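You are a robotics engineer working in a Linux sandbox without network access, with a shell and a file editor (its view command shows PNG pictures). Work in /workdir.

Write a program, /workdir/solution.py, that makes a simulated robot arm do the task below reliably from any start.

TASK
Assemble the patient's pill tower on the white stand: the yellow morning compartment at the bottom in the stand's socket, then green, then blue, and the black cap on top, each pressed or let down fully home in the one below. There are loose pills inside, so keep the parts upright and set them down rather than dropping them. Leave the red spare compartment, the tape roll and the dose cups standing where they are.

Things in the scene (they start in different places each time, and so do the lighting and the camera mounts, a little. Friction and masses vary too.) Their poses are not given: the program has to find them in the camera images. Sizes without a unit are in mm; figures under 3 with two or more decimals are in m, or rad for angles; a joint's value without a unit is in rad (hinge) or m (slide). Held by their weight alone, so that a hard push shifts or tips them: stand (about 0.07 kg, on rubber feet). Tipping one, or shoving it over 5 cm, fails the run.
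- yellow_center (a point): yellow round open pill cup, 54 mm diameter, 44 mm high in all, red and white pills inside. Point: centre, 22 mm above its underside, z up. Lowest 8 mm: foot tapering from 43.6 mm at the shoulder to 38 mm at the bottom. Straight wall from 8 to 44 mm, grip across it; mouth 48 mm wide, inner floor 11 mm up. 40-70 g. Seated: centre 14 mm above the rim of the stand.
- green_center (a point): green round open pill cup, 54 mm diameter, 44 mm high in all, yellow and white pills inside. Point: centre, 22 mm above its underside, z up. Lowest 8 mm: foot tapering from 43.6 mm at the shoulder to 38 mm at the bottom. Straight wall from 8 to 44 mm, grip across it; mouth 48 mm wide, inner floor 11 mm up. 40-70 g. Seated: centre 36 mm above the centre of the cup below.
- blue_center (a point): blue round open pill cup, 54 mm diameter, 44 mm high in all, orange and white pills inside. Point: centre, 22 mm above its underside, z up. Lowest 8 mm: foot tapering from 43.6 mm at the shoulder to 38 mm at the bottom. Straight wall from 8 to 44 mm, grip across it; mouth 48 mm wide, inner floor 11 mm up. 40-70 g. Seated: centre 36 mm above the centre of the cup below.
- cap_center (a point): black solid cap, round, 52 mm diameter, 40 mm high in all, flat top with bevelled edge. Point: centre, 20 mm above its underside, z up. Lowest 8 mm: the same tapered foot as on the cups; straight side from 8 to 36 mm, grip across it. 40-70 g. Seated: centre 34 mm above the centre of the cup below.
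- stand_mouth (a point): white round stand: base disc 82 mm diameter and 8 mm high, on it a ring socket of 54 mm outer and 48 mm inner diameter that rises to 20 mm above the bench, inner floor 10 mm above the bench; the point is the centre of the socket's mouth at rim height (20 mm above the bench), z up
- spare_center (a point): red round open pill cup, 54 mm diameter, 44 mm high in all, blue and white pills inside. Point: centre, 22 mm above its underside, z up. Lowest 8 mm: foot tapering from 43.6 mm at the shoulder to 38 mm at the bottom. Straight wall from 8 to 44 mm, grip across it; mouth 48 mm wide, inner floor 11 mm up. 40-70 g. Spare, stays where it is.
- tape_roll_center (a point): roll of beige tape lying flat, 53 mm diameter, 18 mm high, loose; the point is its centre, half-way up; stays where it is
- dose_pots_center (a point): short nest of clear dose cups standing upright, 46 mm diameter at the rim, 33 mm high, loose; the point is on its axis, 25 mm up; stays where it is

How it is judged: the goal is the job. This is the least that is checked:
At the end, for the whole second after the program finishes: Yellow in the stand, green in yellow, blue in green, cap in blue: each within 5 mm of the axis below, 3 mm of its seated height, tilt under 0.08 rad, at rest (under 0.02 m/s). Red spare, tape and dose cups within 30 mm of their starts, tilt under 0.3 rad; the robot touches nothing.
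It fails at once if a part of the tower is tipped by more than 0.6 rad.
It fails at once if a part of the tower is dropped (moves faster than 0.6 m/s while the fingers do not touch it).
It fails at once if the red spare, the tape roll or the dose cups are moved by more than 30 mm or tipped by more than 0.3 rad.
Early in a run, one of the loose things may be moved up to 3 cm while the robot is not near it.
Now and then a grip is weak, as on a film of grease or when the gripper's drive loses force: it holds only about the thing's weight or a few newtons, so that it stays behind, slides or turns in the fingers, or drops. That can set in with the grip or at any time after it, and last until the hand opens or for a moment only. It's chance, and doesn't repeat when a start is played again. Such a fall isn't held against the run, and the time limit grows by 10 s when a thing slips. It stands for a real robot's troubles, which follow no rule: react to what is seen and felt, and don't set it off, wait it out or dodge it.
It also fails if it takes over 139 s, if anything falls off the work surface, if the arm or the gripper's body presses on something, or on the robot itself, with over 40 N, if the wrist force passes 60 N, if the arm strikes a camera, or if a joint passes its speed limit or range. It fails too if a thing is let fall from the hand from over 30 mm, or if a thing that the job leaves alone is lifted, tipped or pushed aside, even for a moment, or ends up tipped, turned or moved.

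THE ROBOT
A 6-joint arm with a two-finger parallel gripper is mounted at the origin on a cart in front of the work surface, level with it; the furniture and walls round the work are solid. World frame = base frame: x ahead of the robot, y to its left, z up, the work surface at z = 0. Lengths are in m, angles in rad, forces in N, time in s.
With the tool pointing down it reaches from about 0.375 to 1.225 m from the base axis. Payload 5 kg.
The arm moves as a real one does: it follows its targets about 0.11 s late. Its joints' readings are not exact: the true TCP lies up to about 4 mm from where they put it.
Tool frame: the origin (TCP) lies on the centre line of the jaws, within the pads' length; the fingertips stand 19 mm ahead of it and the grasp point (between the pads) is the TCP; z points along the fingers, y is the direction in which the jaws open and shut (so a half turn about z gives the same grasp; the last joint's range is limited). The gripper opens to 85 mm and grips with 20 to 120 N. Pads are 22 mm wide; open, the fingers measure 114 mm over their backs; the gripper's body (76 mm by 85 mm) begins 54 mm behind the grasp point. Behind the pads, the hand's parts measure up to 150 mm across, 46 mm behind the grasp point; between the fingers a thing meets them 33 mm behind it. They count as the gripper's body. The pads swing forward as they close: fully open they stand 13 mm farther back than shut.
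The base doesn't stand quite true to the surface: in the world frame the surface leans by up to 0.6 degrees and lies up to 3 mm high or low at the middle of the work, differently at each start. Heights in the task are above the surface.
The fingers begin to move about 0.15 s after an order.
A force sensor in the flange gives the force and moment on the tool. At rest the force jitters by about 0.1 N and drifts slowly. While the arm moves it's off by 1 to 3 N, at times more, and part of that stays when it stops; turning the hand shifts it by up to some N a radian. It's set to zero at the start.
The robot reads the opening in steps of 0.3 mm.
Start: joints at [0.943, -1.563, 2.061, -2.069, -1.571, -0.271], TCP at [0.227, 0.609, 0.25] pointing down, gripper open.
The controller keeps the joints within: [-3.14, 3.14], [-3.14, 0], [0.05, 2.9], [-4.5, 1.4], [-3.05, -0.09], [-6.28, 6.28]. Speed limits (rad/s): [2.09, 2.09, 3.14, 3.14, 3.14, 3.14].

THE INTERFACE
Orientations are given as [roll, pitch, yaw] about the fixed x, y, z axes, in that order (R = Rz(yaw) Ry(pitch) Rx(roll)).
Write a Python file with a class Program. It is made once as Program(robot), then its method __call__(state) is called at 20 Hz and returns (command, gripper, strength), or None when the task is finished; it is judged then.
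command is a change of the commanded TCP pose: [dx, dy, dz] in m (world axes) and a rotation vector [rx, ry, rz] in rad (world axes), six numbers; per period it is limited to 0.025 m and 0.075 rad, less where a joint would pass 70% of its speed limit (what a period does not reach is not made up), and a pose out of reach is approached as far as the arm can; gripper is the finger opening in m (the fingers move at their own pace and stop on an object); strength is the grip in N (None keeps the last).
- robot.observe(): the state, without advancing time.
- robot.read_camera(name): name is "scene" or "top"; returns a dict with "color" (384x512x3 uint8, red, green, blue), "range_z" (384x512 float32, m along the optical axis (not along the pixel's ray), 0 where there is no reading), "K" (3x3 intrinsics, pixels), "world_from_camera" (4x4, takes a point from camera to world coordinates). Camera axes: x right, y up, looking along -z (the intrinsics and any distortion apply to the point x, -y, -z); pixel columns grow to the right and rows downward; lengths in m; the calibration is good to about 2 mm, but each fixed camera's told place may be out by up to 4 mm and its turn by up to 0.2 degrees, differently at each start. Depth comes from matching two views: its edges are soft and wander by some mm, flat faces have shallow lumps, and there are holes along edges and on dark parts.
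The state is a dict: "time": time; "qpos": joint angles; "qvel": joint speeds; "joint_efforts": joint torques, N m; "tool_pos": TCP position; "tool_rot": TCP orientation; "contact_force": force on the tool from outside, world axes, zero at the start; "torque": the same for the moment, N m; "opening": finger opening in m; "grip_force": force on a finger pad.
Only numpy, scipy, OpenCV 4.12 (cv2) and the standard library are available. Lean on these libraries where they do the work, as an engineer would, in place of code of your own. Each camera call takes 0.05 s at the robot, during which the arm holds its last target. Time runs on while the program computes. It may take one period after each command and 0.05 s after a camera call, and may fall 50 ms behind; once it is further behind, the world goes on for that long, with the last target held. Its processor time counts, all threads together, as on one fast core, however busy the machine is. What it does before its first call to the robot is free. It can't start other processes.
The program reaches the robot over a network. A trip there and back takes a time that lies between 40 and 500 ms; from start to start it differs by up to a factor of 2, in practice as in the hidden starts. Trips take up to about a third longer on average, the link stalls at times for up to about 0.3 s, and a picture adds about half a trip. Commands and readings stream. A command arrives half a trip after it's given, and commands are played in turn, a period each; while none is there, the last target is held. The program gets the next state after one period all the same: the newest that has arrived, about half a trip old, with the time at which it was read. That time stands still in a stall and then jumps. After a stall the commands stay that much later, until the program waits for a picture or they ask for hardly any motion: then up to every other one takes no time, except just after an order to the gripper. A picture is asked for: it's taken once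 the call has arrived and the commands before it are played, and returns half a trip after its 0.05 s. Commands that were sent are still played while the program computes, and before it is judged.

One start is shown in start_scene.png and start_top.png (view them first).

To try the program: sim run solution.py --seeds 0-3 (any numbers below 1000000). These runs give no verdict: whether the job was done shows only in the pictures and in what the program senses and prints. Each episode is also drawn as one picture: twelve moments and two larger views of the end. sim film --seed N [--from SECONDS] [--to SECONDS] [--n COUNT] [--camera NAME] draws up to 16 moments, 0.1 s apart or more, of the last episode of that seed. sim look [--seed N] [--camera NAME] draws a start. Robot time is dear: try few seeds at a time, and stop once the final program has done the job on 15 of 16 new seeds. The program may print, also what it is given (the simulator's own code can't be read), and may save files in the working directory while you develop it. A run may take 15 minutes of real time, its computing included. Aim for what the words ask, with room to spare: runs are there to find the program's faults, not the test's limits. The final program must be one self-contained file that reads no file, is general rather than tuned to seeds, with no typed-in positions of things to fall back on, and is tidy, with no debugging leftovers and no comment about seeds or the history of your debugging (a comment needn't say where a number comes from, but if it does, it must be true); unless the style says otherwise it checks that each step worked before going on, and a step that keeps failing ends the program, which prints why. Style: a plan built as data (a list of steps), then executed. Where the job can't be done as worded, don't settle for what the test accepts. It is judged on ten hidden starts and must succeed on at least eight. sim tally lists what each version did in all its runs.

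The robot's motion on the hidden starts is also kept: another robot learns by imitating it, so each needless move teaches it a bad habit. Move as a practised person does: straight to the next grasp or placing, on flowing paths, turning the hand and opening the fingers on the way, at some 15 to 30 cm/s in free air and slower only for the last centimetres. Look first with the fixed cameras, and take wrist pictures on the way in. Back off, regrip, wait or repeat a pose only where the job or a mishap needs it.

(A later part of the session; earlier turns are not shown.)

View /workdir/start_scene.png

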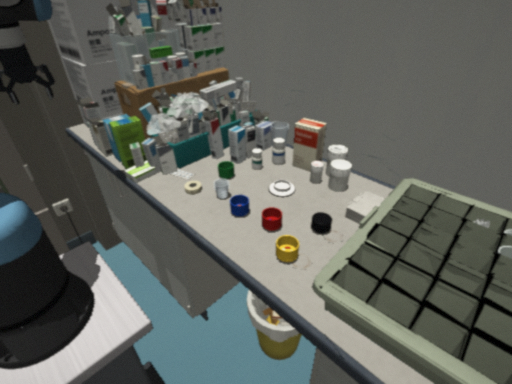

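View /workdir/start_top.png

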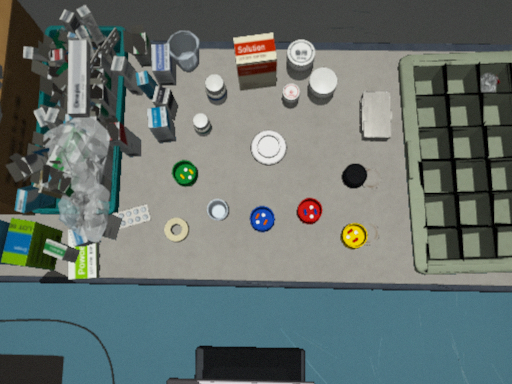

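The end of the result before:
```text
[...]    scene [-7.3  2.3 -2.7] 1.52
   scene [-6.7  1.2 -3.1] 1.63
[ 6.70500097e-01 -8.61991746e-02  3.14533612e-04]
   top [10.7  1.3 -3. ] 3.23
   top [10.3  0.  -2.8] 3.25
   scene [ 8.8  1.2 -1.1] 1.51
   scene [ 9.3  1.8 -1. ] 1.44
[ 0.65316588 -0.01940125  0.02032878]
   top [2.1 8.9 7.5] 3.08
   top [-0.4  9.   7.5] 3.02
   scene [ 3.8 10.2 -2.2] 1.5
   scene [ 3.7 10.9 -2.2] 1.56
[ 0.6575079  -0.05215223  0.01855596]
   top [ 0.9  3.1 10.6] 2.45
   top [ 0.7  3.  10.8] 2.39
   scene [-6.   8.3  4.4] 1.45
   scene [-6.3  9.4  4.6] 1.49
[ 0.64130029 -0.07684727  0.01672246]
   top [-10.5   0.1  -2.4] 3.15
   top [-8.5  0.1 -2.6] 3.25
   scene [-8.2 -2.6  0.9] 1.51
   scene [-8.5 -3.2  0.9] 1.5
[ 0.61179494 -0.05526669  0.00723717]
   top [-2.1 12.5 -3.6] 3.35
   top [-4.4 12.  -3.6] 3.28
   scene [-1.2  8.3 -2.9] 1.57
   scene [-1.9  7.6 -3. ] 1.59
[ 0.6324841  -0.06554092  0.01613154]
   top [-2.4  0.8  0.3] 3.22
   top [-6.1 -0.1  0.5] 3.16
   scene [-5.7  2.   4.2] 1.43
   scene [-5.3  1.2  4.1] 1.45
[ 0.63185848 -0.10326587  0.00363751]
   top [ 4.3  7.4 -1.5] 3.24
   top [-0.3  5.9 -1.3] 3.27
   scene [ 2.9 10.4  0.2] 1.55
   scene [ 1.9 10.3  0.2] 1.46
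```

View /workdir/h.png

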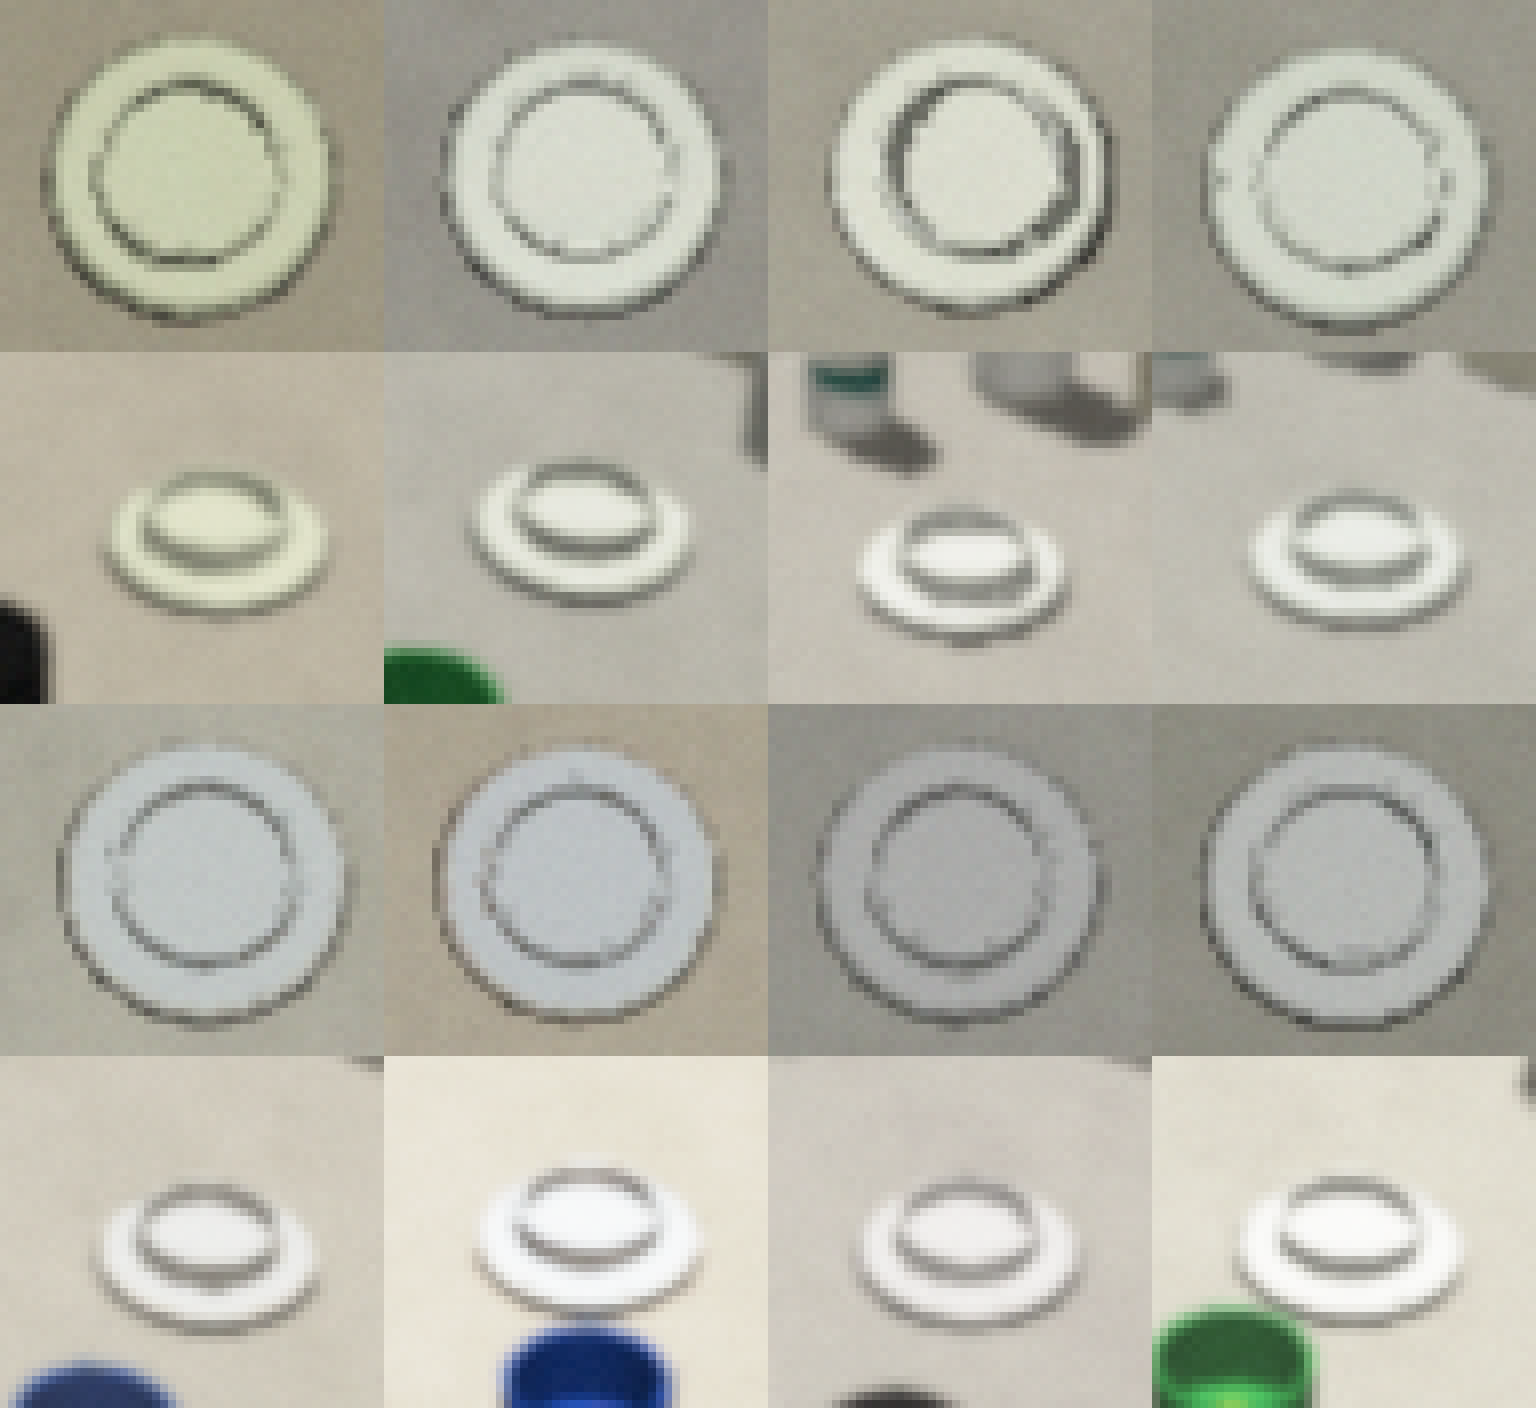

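```bash
cd /workdir; cat > per.py <<'E'
from dataclasses import dataclass
import cv2, numpy as np
from scipy import ndimage, optimize
from scipy.spatial.transform import Rotation
cv2.setNumThreads(1)
UP=np.array([0,0,1.])
CUP=((.019,0),(.027,.008),(.027,.044))
CAP=((.019,0),(.026,.008),(.026,.036),(.023,.040))
RINGS=dict(yellow=CUP,green=CUP,blue=CUP,red=CUP,cap=CAP,stand=((.041,.008),))
class View:
    def __init__(s,f):
        s.rgb=f['color'].astype('f4');s.z=f['range_z'];s.K=f['K'];s.T=f['world_from_camera'].copy()
    def project(s,p):
        q=(p-s.T[:3,3])@s.T[:3,:3]
        return s.K[:2,2]+q[...,:2]/q[...,2:]*[-s.K[0,0],s.K[1,1]]
    def rays(s,uv):
        d=(uv-s.K[:2,2])/[s.K[0,0],-s.K[1,1]]
        return np.concatenate([d,-np.ones_like(d[...,:1])],-1)@s.T[:3,:3].T
    def at(s,uv,z):
        d=s.rays(np.array(uv));return s.T[:3,3]+d*(z-s.T[2,3])/d[2]
    def cloud(s):
        v,u=np.mgrid[:384,:512];return s.T[:3,3]+s.rays(np.stack([u,v],-1))*s.z[...,None]
def feat(rgb,n):
    r,g,b=np.moveaxis(rgb,-1,0)
    if n=='yellow':return np.minimum(r,g*1.3)-b
    if n=='green':return g-np.maximum(r,b)
    if n=='blue':return b-r
    if n=='red':return r-g
    if n=='cap':return -np.minimum((r+g+b)/3,100)
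    return (r+g+b)/3
A=np.linspace(0,2*np.pi,48,endpoint=False);CIRC=np.c_[np.cos(A),np.sin(A),0*A]
def outline(v,n,p):
    loc=np.vstack([CIRC*r+UP*z for r,z in RINGS[n]])
    uv=v.project(loc+p);i=cv2.convexHull(uv.astype('f4'),returnPoints=False)[:,0];i=np.r_[i,i[0]]
    s=np.r_[0,np.cumsum(np.linalg.norm(np.diff(uv[i],axis=0),axis=1))];t=np.linspace(0,s[-1],64,endpoint=False)
    return np.stack([np.interp(t,s,loc[i,k]) for k in range(3)],1)
def fit(v,n,p):
    p=p.copy();F=feat(v.rgb,n)
    for reach in (4,2.5,2):
        L=outline(v,n,p);uv=v.project(L+p);t=np.roll(uv,-1,0)-np.roll(uv,1,0);N=np.c_[t[:,1],-t[:,0]];N/=np.linalg.norm(N,axis=1)[:,None]
        o=np.arange(-reach-.5,reach+.51,.25);S=(uv[:,None]+N[:,None]*o[:,None]).astype('f4')
        pr=cv2.remap(F,S[...,0],S[...,1],cv2.INTER_CUBIC);g=np.maximum(pr[:,:-4]-pr[:,4:],0);o=o[2:-2]
        pk=g.max(1);w=np.maximum(g-.5*pk[:,None],0)*(abs(o-o[g.argmax(1)][:,None])<1.3);e=(w*o).sum(1)/(w.sum(1)+1e-9)
        J=np.stack([((v.project(L+p+d)-uv)*N).sum(1) for d in np.eye(3)[:2]*1e-3]+[np.ones(64)],1)
        w0=(pk>4)*1.;w=w0
        for k in range(8):
            x=np.linalg.solve(J.T@(J*w[:,None]),J.T@(w*e));r=e-J@x;w=w0/(1+(r/.4)**2)
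        p[:2]+=x[:2]*1e-3
    return p,x[2],np.median(abs(r)),uv+N*e[:,None],e
if __name__=='__main__':
  import pickle,glob
  np.set_printoptions(precision=1,suppress=True,linewidth=200)
  D=[pickle.load(open(f,'rb')) for f in sorted(glob.glob('data/c_*'))]
  S=[(251,164),(275,148),(245,155),(266,160),(266,169),(260,177),(263,162),(272,162)]
  rows=[]
  for d,s0 in zip(D,S):
    v=View(d['top'][0]);hsv=cv2.cvtColor(d['top'][0]['color'],cv2.COLOR_RGB2HSV);H,Sa,V=np.moveaxis(hsv,-1,0)
    P={'stand':v.at(s0,.008)*[1,1,0]}
    for n,m in dict(yellow=(H>18)&(H<35)&(Sa>130),green=(H>50)&(H<80)&(Sa>130),blue=(H>102)&(H<125)&(Sa>130),red=((H>170)|(H<6))&(Sa>130),cap=(V<55)&(Sa<110)).items():
        m[:135]=0;m[270:]=0;m[:,135:][:,260:]=0;m[:,:135]=0
        k,l,st,c=cv2.connectedComponentsWithStats(m.astype('u1'));i=1+st[1:,4].argmax();P[n]=v.at(c[i],.026)*[1,1,0]
    a=[];b=[];row=[]
    for n,p in P.items():
        t=[fit(View(f),n,p) for f in d['top']];p=np.mean([x[0] for x in t],0)
        s=[fit(View(f),n,fit(View(f),n,p)[0]) for f in d['scene']];q=np.mean([x[0] for x in s],0)
        print(n.ljust(7),p[:2]*1e3,(q-p)[:2]*1e3,'sd %.2f %.2f'%(np.std([x[0] for x in t],0).max()*1e3,np.std([x[0] for x in s],0).max()*1e3),'bias %.2f %.2f res %.2f %.2f'%(t[0][1],s[0][1],t[0][2],s[0][2]))
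        a.append(p);b.append(View(d['scene'][0]).project(q+[0,0,.008 if n=='stand' else .022]));a[-1]=p+[0,0,.008 if n=='stand' else .022]
        for f,r in ((d['top'][0],t[0]),(d['scene'][0],s[0])):
            c=r[3].mean(0).astype(int)-22;im=cv2.resize(f['color'][c[1]:c[1]+44,c[0]:c[0]+44,::-1],None,fx=4,fy=4,interpolation=cv2.INTER_CUBIC)
            for x in r[3]:cv2.circle(im,tuple(((x-c+.5)*4).astype(int)),1,(255,0,255),-1)
            row.append(im)
    rows.append(np.hstack(row))
    a=np.array(a);b=np.array(b);w=View(d['scene'][0]);T0=w.T.copy()
    def res(x):
        w.T[:3,:3]=Rotation.from_rotvec(x[3:]).as_matrix()@T0[:3,:3];w.T[:3,3]=T0[:3,3]+x[:3]
        return np.r_[(w.project(a)-b).ravel()/.15,x[:3]/.005,x[3:]/.006]
    r=optimize.least_squares(res,np.zeros(6));print('   reg',r.x*1e3,'resid 0.1px',r.fun[:12]*1.5)
  cv2.imwrite('h.png',np.vstack(rows[:6]))
E
python3 per.py
```

View /workdir/h.png

```text
stand   [618.5 -38.1] [ -1.1 -11.6] sd 0.02 0.05 bias -0.99 -1.07 res 0.10 0.13
yellow  [468.6 167.6] [ 3.9 -4.7] sd 0.05 0.02 bias -0.21 -0.19 res 0.21 0.15
green   [ 609.1 -246.1] [ 0.5 -3.4] sd 0.02 0.07 bias -1.26 -0.28 res 0.47 0.10
blue    [ 462.8 -238.3] [ 3.3 -3.7] sd 0.02 0.01 bias -0.70 -0.35 res 0.36 0.09
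red     [612.9 145. ] [ 1.1 -7.2] sd 0.03 0.05 bias -1.17 -0.29 res 0.46 0.15
cap     [488.  -47.5] [ 2.8 -7.5] sd 0.02 0.03 bias -0.31 -0.85 res 0.11 0.13
   reg [-12.9   2.6   2.3  -2.7 -10.8  -0.3] resid 0.1px [-8.3 -8.4  4.   3.4  3.6  3.7  0.9  1.4  2.8  2.3 -3.5 -2.8]
stand   [670.  -87.3] [-8.1 -2.5] sd 0.01 0.03 bias -0.90 -1.04 res 0.09 0.14
yellow  [464.2 149.3] [-4.4 -3. ] sd 0.04 0.04 bias -0.77 -0.25 res 0.39 0.17
green   [ 520.2 -147.7] [-4.5  1.9] sd 0.07 0.04 bias -0.60 -0.17 res 0.26 0.14
blue    [613.5 135.5] [-5.4 -1.6] sd 0.02 0.04 bias -1.27 -0.38 res 0.40 0.21
red     [494.4 -54.4] [-4.1  0.5] sd 0.01 0.02 bias -0.43 -0.32 res 0.13 0.16
cap     [512.7  50.1] [-5.  -3.3] sd 0.01 0.06 bias -0.40 -0.80 res 0.08 0.20
   reg [-1.2 -7.3  1.3  2.7 -5.7  2.8] resid 0.1px [-1.9 -3.5  0.3 -1.3  1.9  2.7  1.9  3.4  0.3  1.5 -2.6 -3. ]
stand   [658.8 -18.4] [-13.4  -5.7] sd 0.01 0.02 bias -0.75 -1.24 res 0.08 0.13
yellow  [490.9 -41.5] [-7.3  1.4] sd 0.01 0.03 bias -0.37 -0.17 res 0.20 0.22
green   [526.8  61.1] [-6.8  0.5] sd 0.10 0.06 bias -0.42 0.02 res 0.43 0.23
blue    [471.1 155.1] [-6.4  1.1] sd 0.03 0.06 bias -0.64 -0.35 res 0.44 0.19
red     [608.8 145.5] [-7.9  0.9] sd 0.03 0.09 bias -1.05 -0.27 res 0.53 0.35
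cap     [ 480.3 -236.5] [-8.5 -0.8] sd 0.03 0.03 bias -0.42 -1.00 res 0.13 0.10
   reg [ -1.3   2.8  -4.7  -6.4 -18.8   1.2] resid 0.1px [-1.3 -6.   2.3  2.8 -0.8  1.7 -1.8 -1.9  3.1  3.2 -1.3  0.1]
stand   [661.1 -52.2] [-4.5 -2.2] sd 0.02 0.03 bias -0.71 -0.88 res 0.11 0.10
yellow  [530.   62.8] [0.6 5.5] sd 0.02 0.02 bias -0.40 0.11 res 0.25 0.18
green   [494.9 -37.8] [-0.5  4.6] sd 0.03 0.12 bias -0.18 0.01 res 0.18 0.16
blue    [613.7 135.3] [0.3 5.8] sd 0.28 0.06 bias -1.10 -0.11 res 0.46 0.17
red     [477.1 153.7] [0.8 6.9] sd 0.05 0.05 bias -0.49 -0.05 res 0.30 0.15
cap     [ 478.  -239.7] [-2.3 -0.3] sd 0.02 0.03 bias -0.39 -0.75 res 0.14 0.15
   reg [ -1.9   6.3  -8.4  -8.7 -16.7   1.7] resid 0.1px [-1.3 -5.   0.2  2.   2.4  2.8  2.8  1.6 -2.2 -1.5 -1.6 -0. ]
stand   [644.3 -77.5] [-0.3 -2.5] sd 0.02 0.02 bias -0.77 -1.05 res 0.09 0.13
yellow  [493.3 -43.3] [3.6 4.3] sd 0.01 0.05 bias -0.37 -0.05 res 0.17 0.16
green   [ 474.1 -233.9] [4.9 4. ] sd 0.07 0.04 bias -0.64 -0.02 res 0.36 0.11
blue    [ 516.1 -140.2] [4.  3.7] sd 0.02 0.03 bias -0.60 -0.09 res 0.28 0.16
red     [519.7  54.9] [2.8 3.7] sd 0.04 0.04 bias -0.54 -0.12 res 0.36 0.20
cap     [601.  134.7] [1.3 1.6] sd 0.01 0.02 bias -0.45 -0.93 res 0.11 0.11
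   reg [-10.3  -4.9 -16.    6.8 -21.    2.7] resid 0.1px [-4.8 -6.9  0.9  0.6 -0.3  3.1  0.5  1.6  1.4  0.2  2.2  0.9]
stand   [612.6 -54.8] [-3.1 -5.5] sd 0.01 0.02 bias -0.77 -0.83 res 0.07 0.11
yellow  [610.3 142.8] [1.3 1.5] sd 0.02 0.04 bias -1.40 -0.20 res 0.34 0.17
green   [513.9  53.5] [0.4 0.6] sd 0.07 0.07 bias -0.50 -0.27 res 0.30 0.22
blue    [ 519.  -138.2] [0.3 0. ] sd 0.02 0.02 bias -0.61 -0.43 res 0.32 0.17
red     [475.7 161.2] [1.8 1.1] sd 0.07 0.06 bias -0.75 -0.44 res 0.37 0.33
cap     [ 603.4 -247.4] [-0.6 -2.7] sd 0.02 0.01 bias -0.41 -1.14 res 0.13 0.11
   reg [ -0.6   1.9  -7.5  -0.6 -10.5   4.4] resid 0.1px [-3.2 -8.5  3.4  3.3  1.6  0.3  2.2  3.2 -2.6  0.1 -1.2  1.4]
stand   [635.4 -64.2] [-1.8  0. ] sd 0.01 0.01 bias -0.74 -1.04 res 0.09 0.13
yellow  [496.3 -52.2] [2.3 7.1] sd 0.02 0.02 bias -0.41 -0.05 res 0.25 0.14
green   [473.5 154.8] [2.3 5.8] sd 0.04 0.08 bias -0.86 -0.12 res 0.40 0.14
blue    [ 466.1 -248.9] [2.3 7.7] sd 0.06 0.02 bias -0.71 -0.12 res 0.39 0.10
red     [ 612.9 -255.3] [0.4 7.6] sd 0.05 0.02 bias -1.20 -0.06 res 0.48 0.13
cap     [ 513.4 -138.9] [2.5 4.6] sd 0.01 0.03 bias -0.27 -0.92 res 0.11 0.12
   reg [-10.5 -10.9  -4.2   2.8 -14.1   2.8] resid 0.1px [-7.1 -7.1  3.   2.5  3.7  1.2  1.6  0.3  4.5  4.1 -6.2 -1.5]
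stand   [ 631.1 -102.9] [-9.3 -6.1] sd 0.01 0.03 bias -0.65 -0.81 res 0.08 0.10
yellow  [ 605.6 -252.8] [-7.9  1.6] sd 0.02 0.02 bias -1.30 -0.19 res 0.42 0.09
green   [ 519.3 -147. ] [-5.2  0.6] sd 0.04 0.05 bias -0.53 -0.10 res 0.33 0.19
blue    [602.3 138.7] [-2.6  0.4] sd 0.04 0.13 bias -1.22 -0.34 res 0.41 0.14
red     [497.6 -45.3] [-3.8  0.5] sd 0.03 0.02 bias -0.39 -0.21 res 0.17 0.11
cap     [ 479.6 -234. ] [-7.3 -4.1] sd 0.02 0.03 bias -0.19 -0.95 res 0.14 0.24
   reg [ -1.1   3.4   7.3 -12.2  -5.5   0.6] resid 0.1px [-6.8 -9.   8.3  6.9  4.   5.  -0.4  1.7  2.1  3.7 -7.3 -8.2]
```

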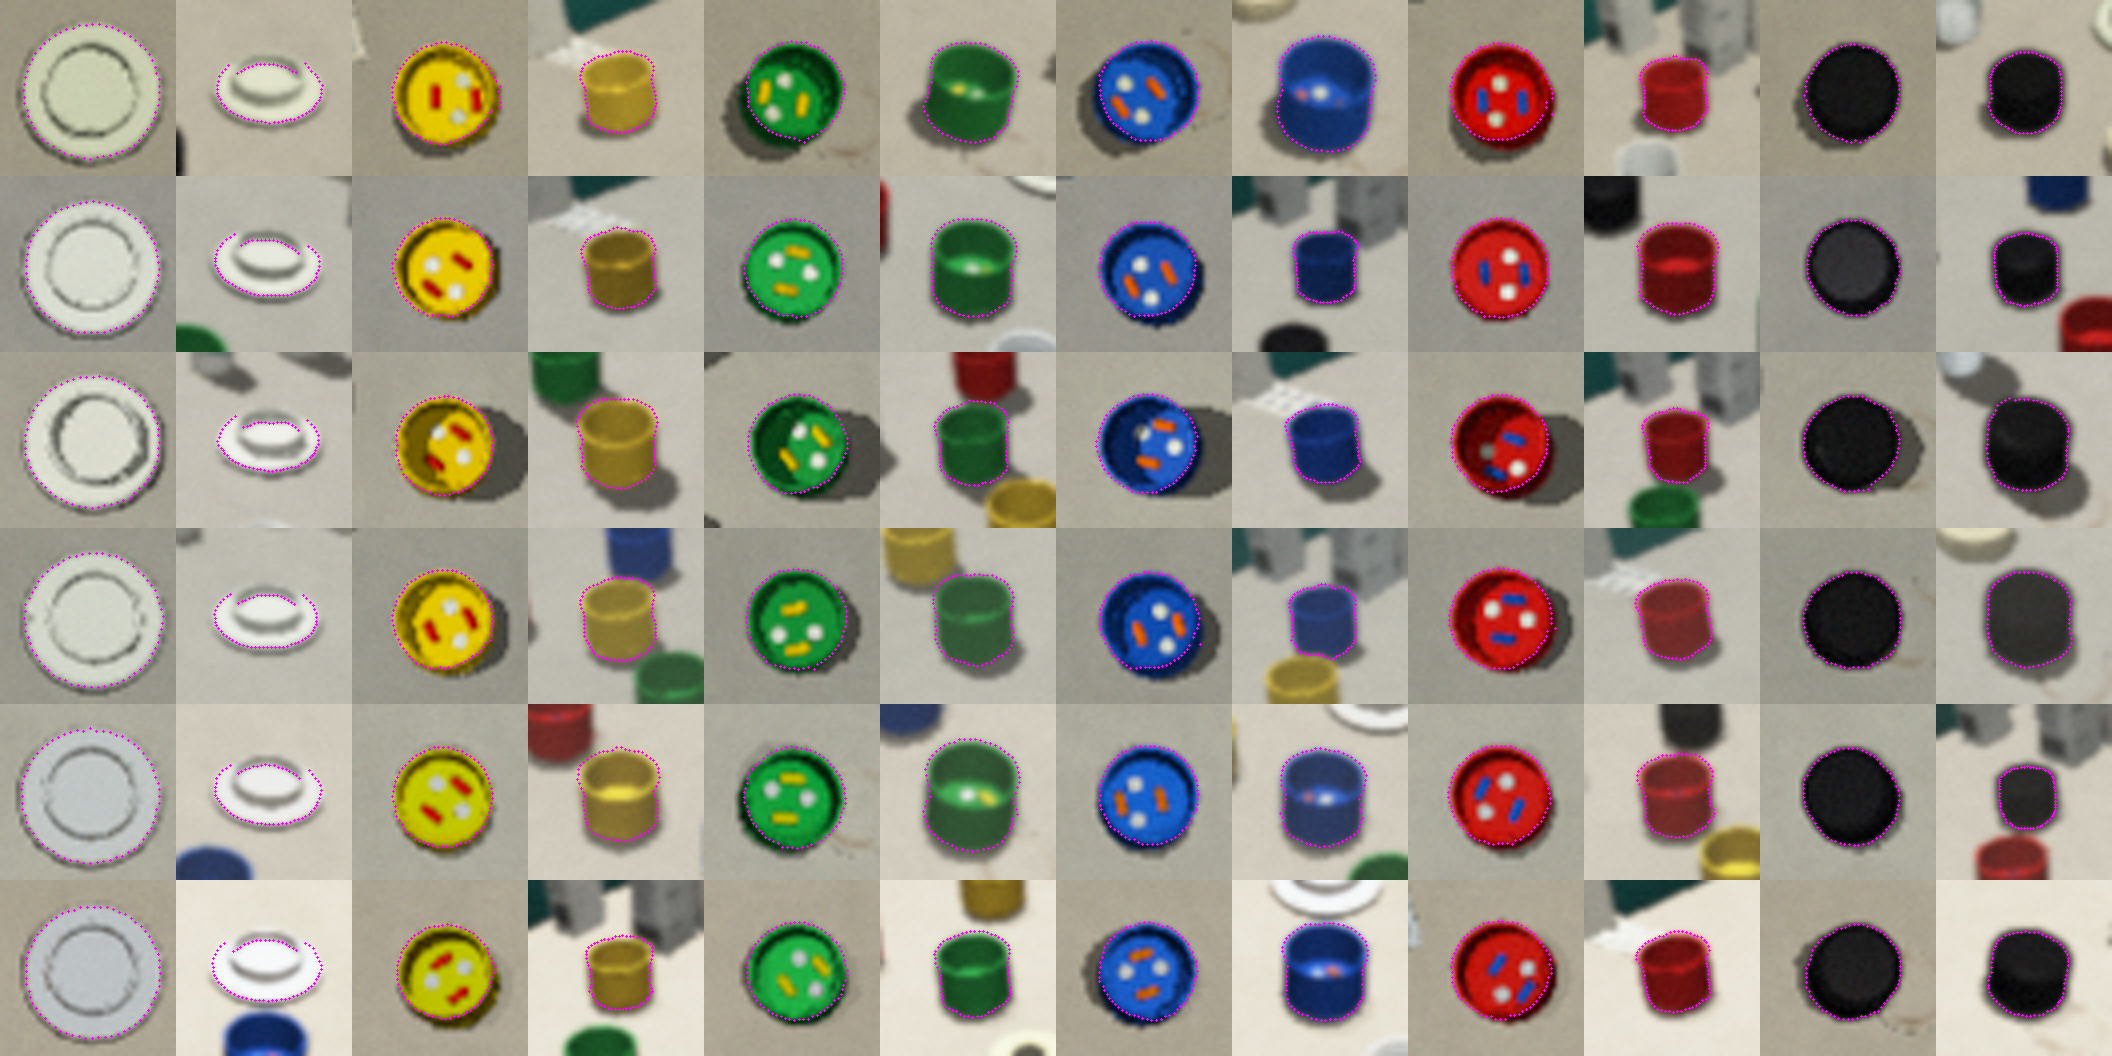

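```bash
cd /workdir; cat > probe.py <<'E'
import sys;sys.path.insert(0,'/workdir')
import pickle,time
exec(open('/workdir/per.py').read().split("if __name__")[0])
class Program:
    def __init__(s,r):
        s.r=r;s.g=s.run();s.log=[];s.fr={};st=r.observe();s.p=st['tool_pos'].copy();s.yaw=st['tool_rot'][2];s.o=.085;s.st=st
    def __call__(s,st):
        s.st=st;s.log.append(dict(st,cmd=s.p.copy(),o=s.o));return next(s.g,None)
    def go(s,p,T,yaw=None,stop=None):
        p0=s.p.copy();y0=s.yaw;yaw=y0 if yaw is None else yaw;n=int(T*20)
        for i in range(1,n+1):
            t=i/n;u=t if stop else t**3*(10-15*t+6*t*t);q=p0+(p-p0)*u;y=y0+(yaw-y0)*u
            c=np.r_[q-s.p,0,0,y-s.yaw];s.p=q;s.yaw=y;yield c,s.o,30
            if stop and stop():return
    def snap(s,k):
        yield from s.go(s.p,.3)
        s.fr[k]=[s.r.read_camera('top'),s.r.read_camera('scene'),s.r.observe()]
    def run(s):
        yield from s.snap('start');f=s.fr['start'][0];v=View(f);H,Sa,V=np.moveaxis(cv2.cvtColor(f['color'],cv2.COLOR_RGB2HSV),-1,0)
        yield from s.go(np.array([.42,.15,.25]),2.5,np.radians(39))
        for n,m,yaw in (('yellow',(H>18)&(H<35)&(Sa>130),39),('cap',(V<55)&(Sa<110),39),('green',(H>50)&(H<80)&(Sa>130),-51)):
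            m[:135]=0;m[270:]=0;m[:,395:]=0;m[:,:135]=0
            k,l,st,c=cv2.connectedComponentsWithStats(m.astype('u1'));i=1+st[1:,4].argmax();p=fit(v,n,v.at(c[i],.026)*[1,1,0])[0]
            yield from s.go(p+UP*.13,2.2,np.radians(yaw));yield from s.go(p+UP*.075,.7);yield from s.snap(n+'pre')
            yield from s.go(p+UP*.032,.7);s.o=0.04;yield from s.go(s.p,1);yield from s.snap(n+'shut')
            yield from s.go(p+UP*.11,.8);yield from s.go(np.array([.64,-.06,.11]),1.5);yield from s.go(np.array([.64,-.06,.07]),.6);yield from s.snap(n+'hover')
            yield from s.go(s.p+UP*.04,.6);yield from s.go(p+UP*.11,1.5);yield from s.go(p+UP*.038,.8);yield from s.go(s.p,.3)
            f0=s.st['contact_force'][2];yield from s.go(p+UP*.028,1,stop=lambda:s.st['contact_force'][2]-f0>3);yield from s.go(s.p,.4)
            s.o=.08;yield from s.go(s.p,.8);yield from s.snap(n+'open');yield from s.go(p+UP*.13,.8)
        pickle.dump((s.fr,s.log),open('/workdir/data/p_%d.pkl'%time.time_ns(),'wb'))
E
sim run probe.py --seeds 0-1; cat > v3.py <<'E'
from per import *
import pickle,glob
np.set_printoptions(precision=1,suppress=True,linewidth=250)
fr,log=pickle.load(open(sorted(glob.glob('data/p_*'))[0],'rb'))
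rows=[]
for n in ('yellow','cap','green'):
  r=[[],[]]
  for k in ('pre','shut','hover','open'):
    t,s,st=fr[n+k]
    for j,f in enumerate((t,s)):
        c=View(f).project(st['tool_pos']).astype(int)-45;r[j].append(cv2.resize(f['color'][c[1]:c[1]+90,c[0]:c[0]+90,::-1],None,fx=4,fy=4,interpolation=cv2.INTER_CUBIC))
  rows+=[np.hstack(r[1]+r[0][1:3])]
cv2.imwrite('h.png',np.vstack(rows))
for l in log[:345]:
    if l['cmd'][2]<.039:print(round(l['time'],2),l['cmd']*1e3,l['tool_pos']*1e3,l['contact_force'],l['torque']*100,l['o'],round(l['opening']*1e3,1),round(l['grip_force'],1))
for f in fr['start'][:2]:
    P=View(f).cloud()[f['range_z']>0];G=np.zeros((16,26));i=((P[:,0]-.15)/.05).astype(int);j=((P[:,1]+.5)/.05).astype(int);m=(i>=0)&(i<16)&(j>=0)&(j<26);np.maximum.at(G,(i[m],j[m]),P[m,2]);print((G*100).astype(int)[::-1,::-1])
E
python3 v3.py
```

View /workdir/h.png

```text
seed 0: stopped at 16.88 s: the force at the wrist passed 60 N (16.88 s)
  peaks (forces smoothed over 0.04 s; joint_speed as a share of its limit): {'wrist_N': 60.04, 'joint_speed': 0.39}
seed 1: stopped at 31.96 s: the force at the wrist passed 60 N (31.96 s)
  peaks (forces smoothed over 0.04 s; joint_speed as a share of its limit): {'wrist_N': 60.05, 'joint_speed': 0.39}
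seed 0 drawn, picture: /workdir/pics/film_10_0.png
seed 1 drawn, picture: /workdir/pics/film_10_1.png
2 run
Traceback (most recent call last):
  File "/workdir/v3.py", line 4, in <module>
    fr,log=pickle.load(open(sorted(glob.glob('data/p_*'))[0],'rb'))
                            ~~~~~~~~~~~~~~~~~~~~~~~~~~~~~^^^
IndexError: list index out of range
```

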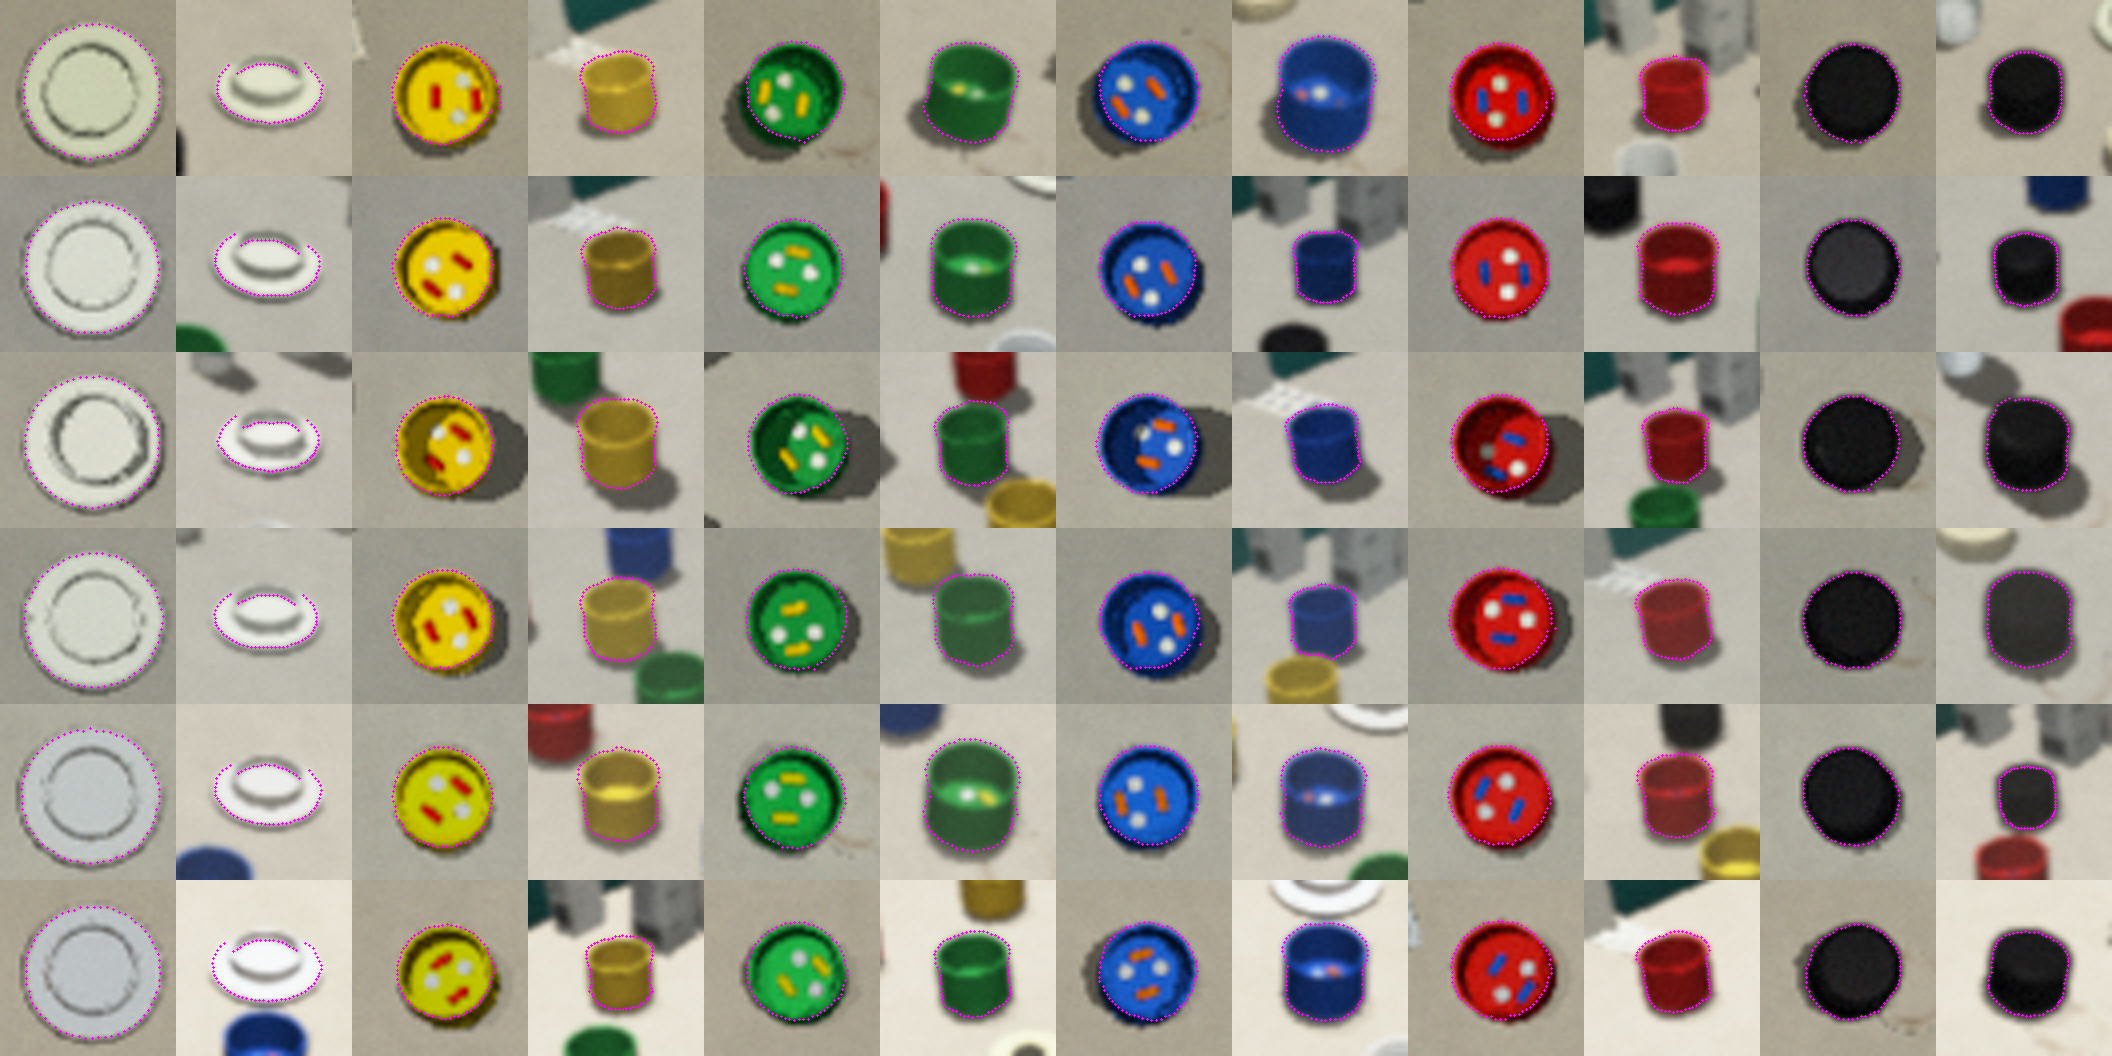

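View /workdir/pics/film_10_1.png

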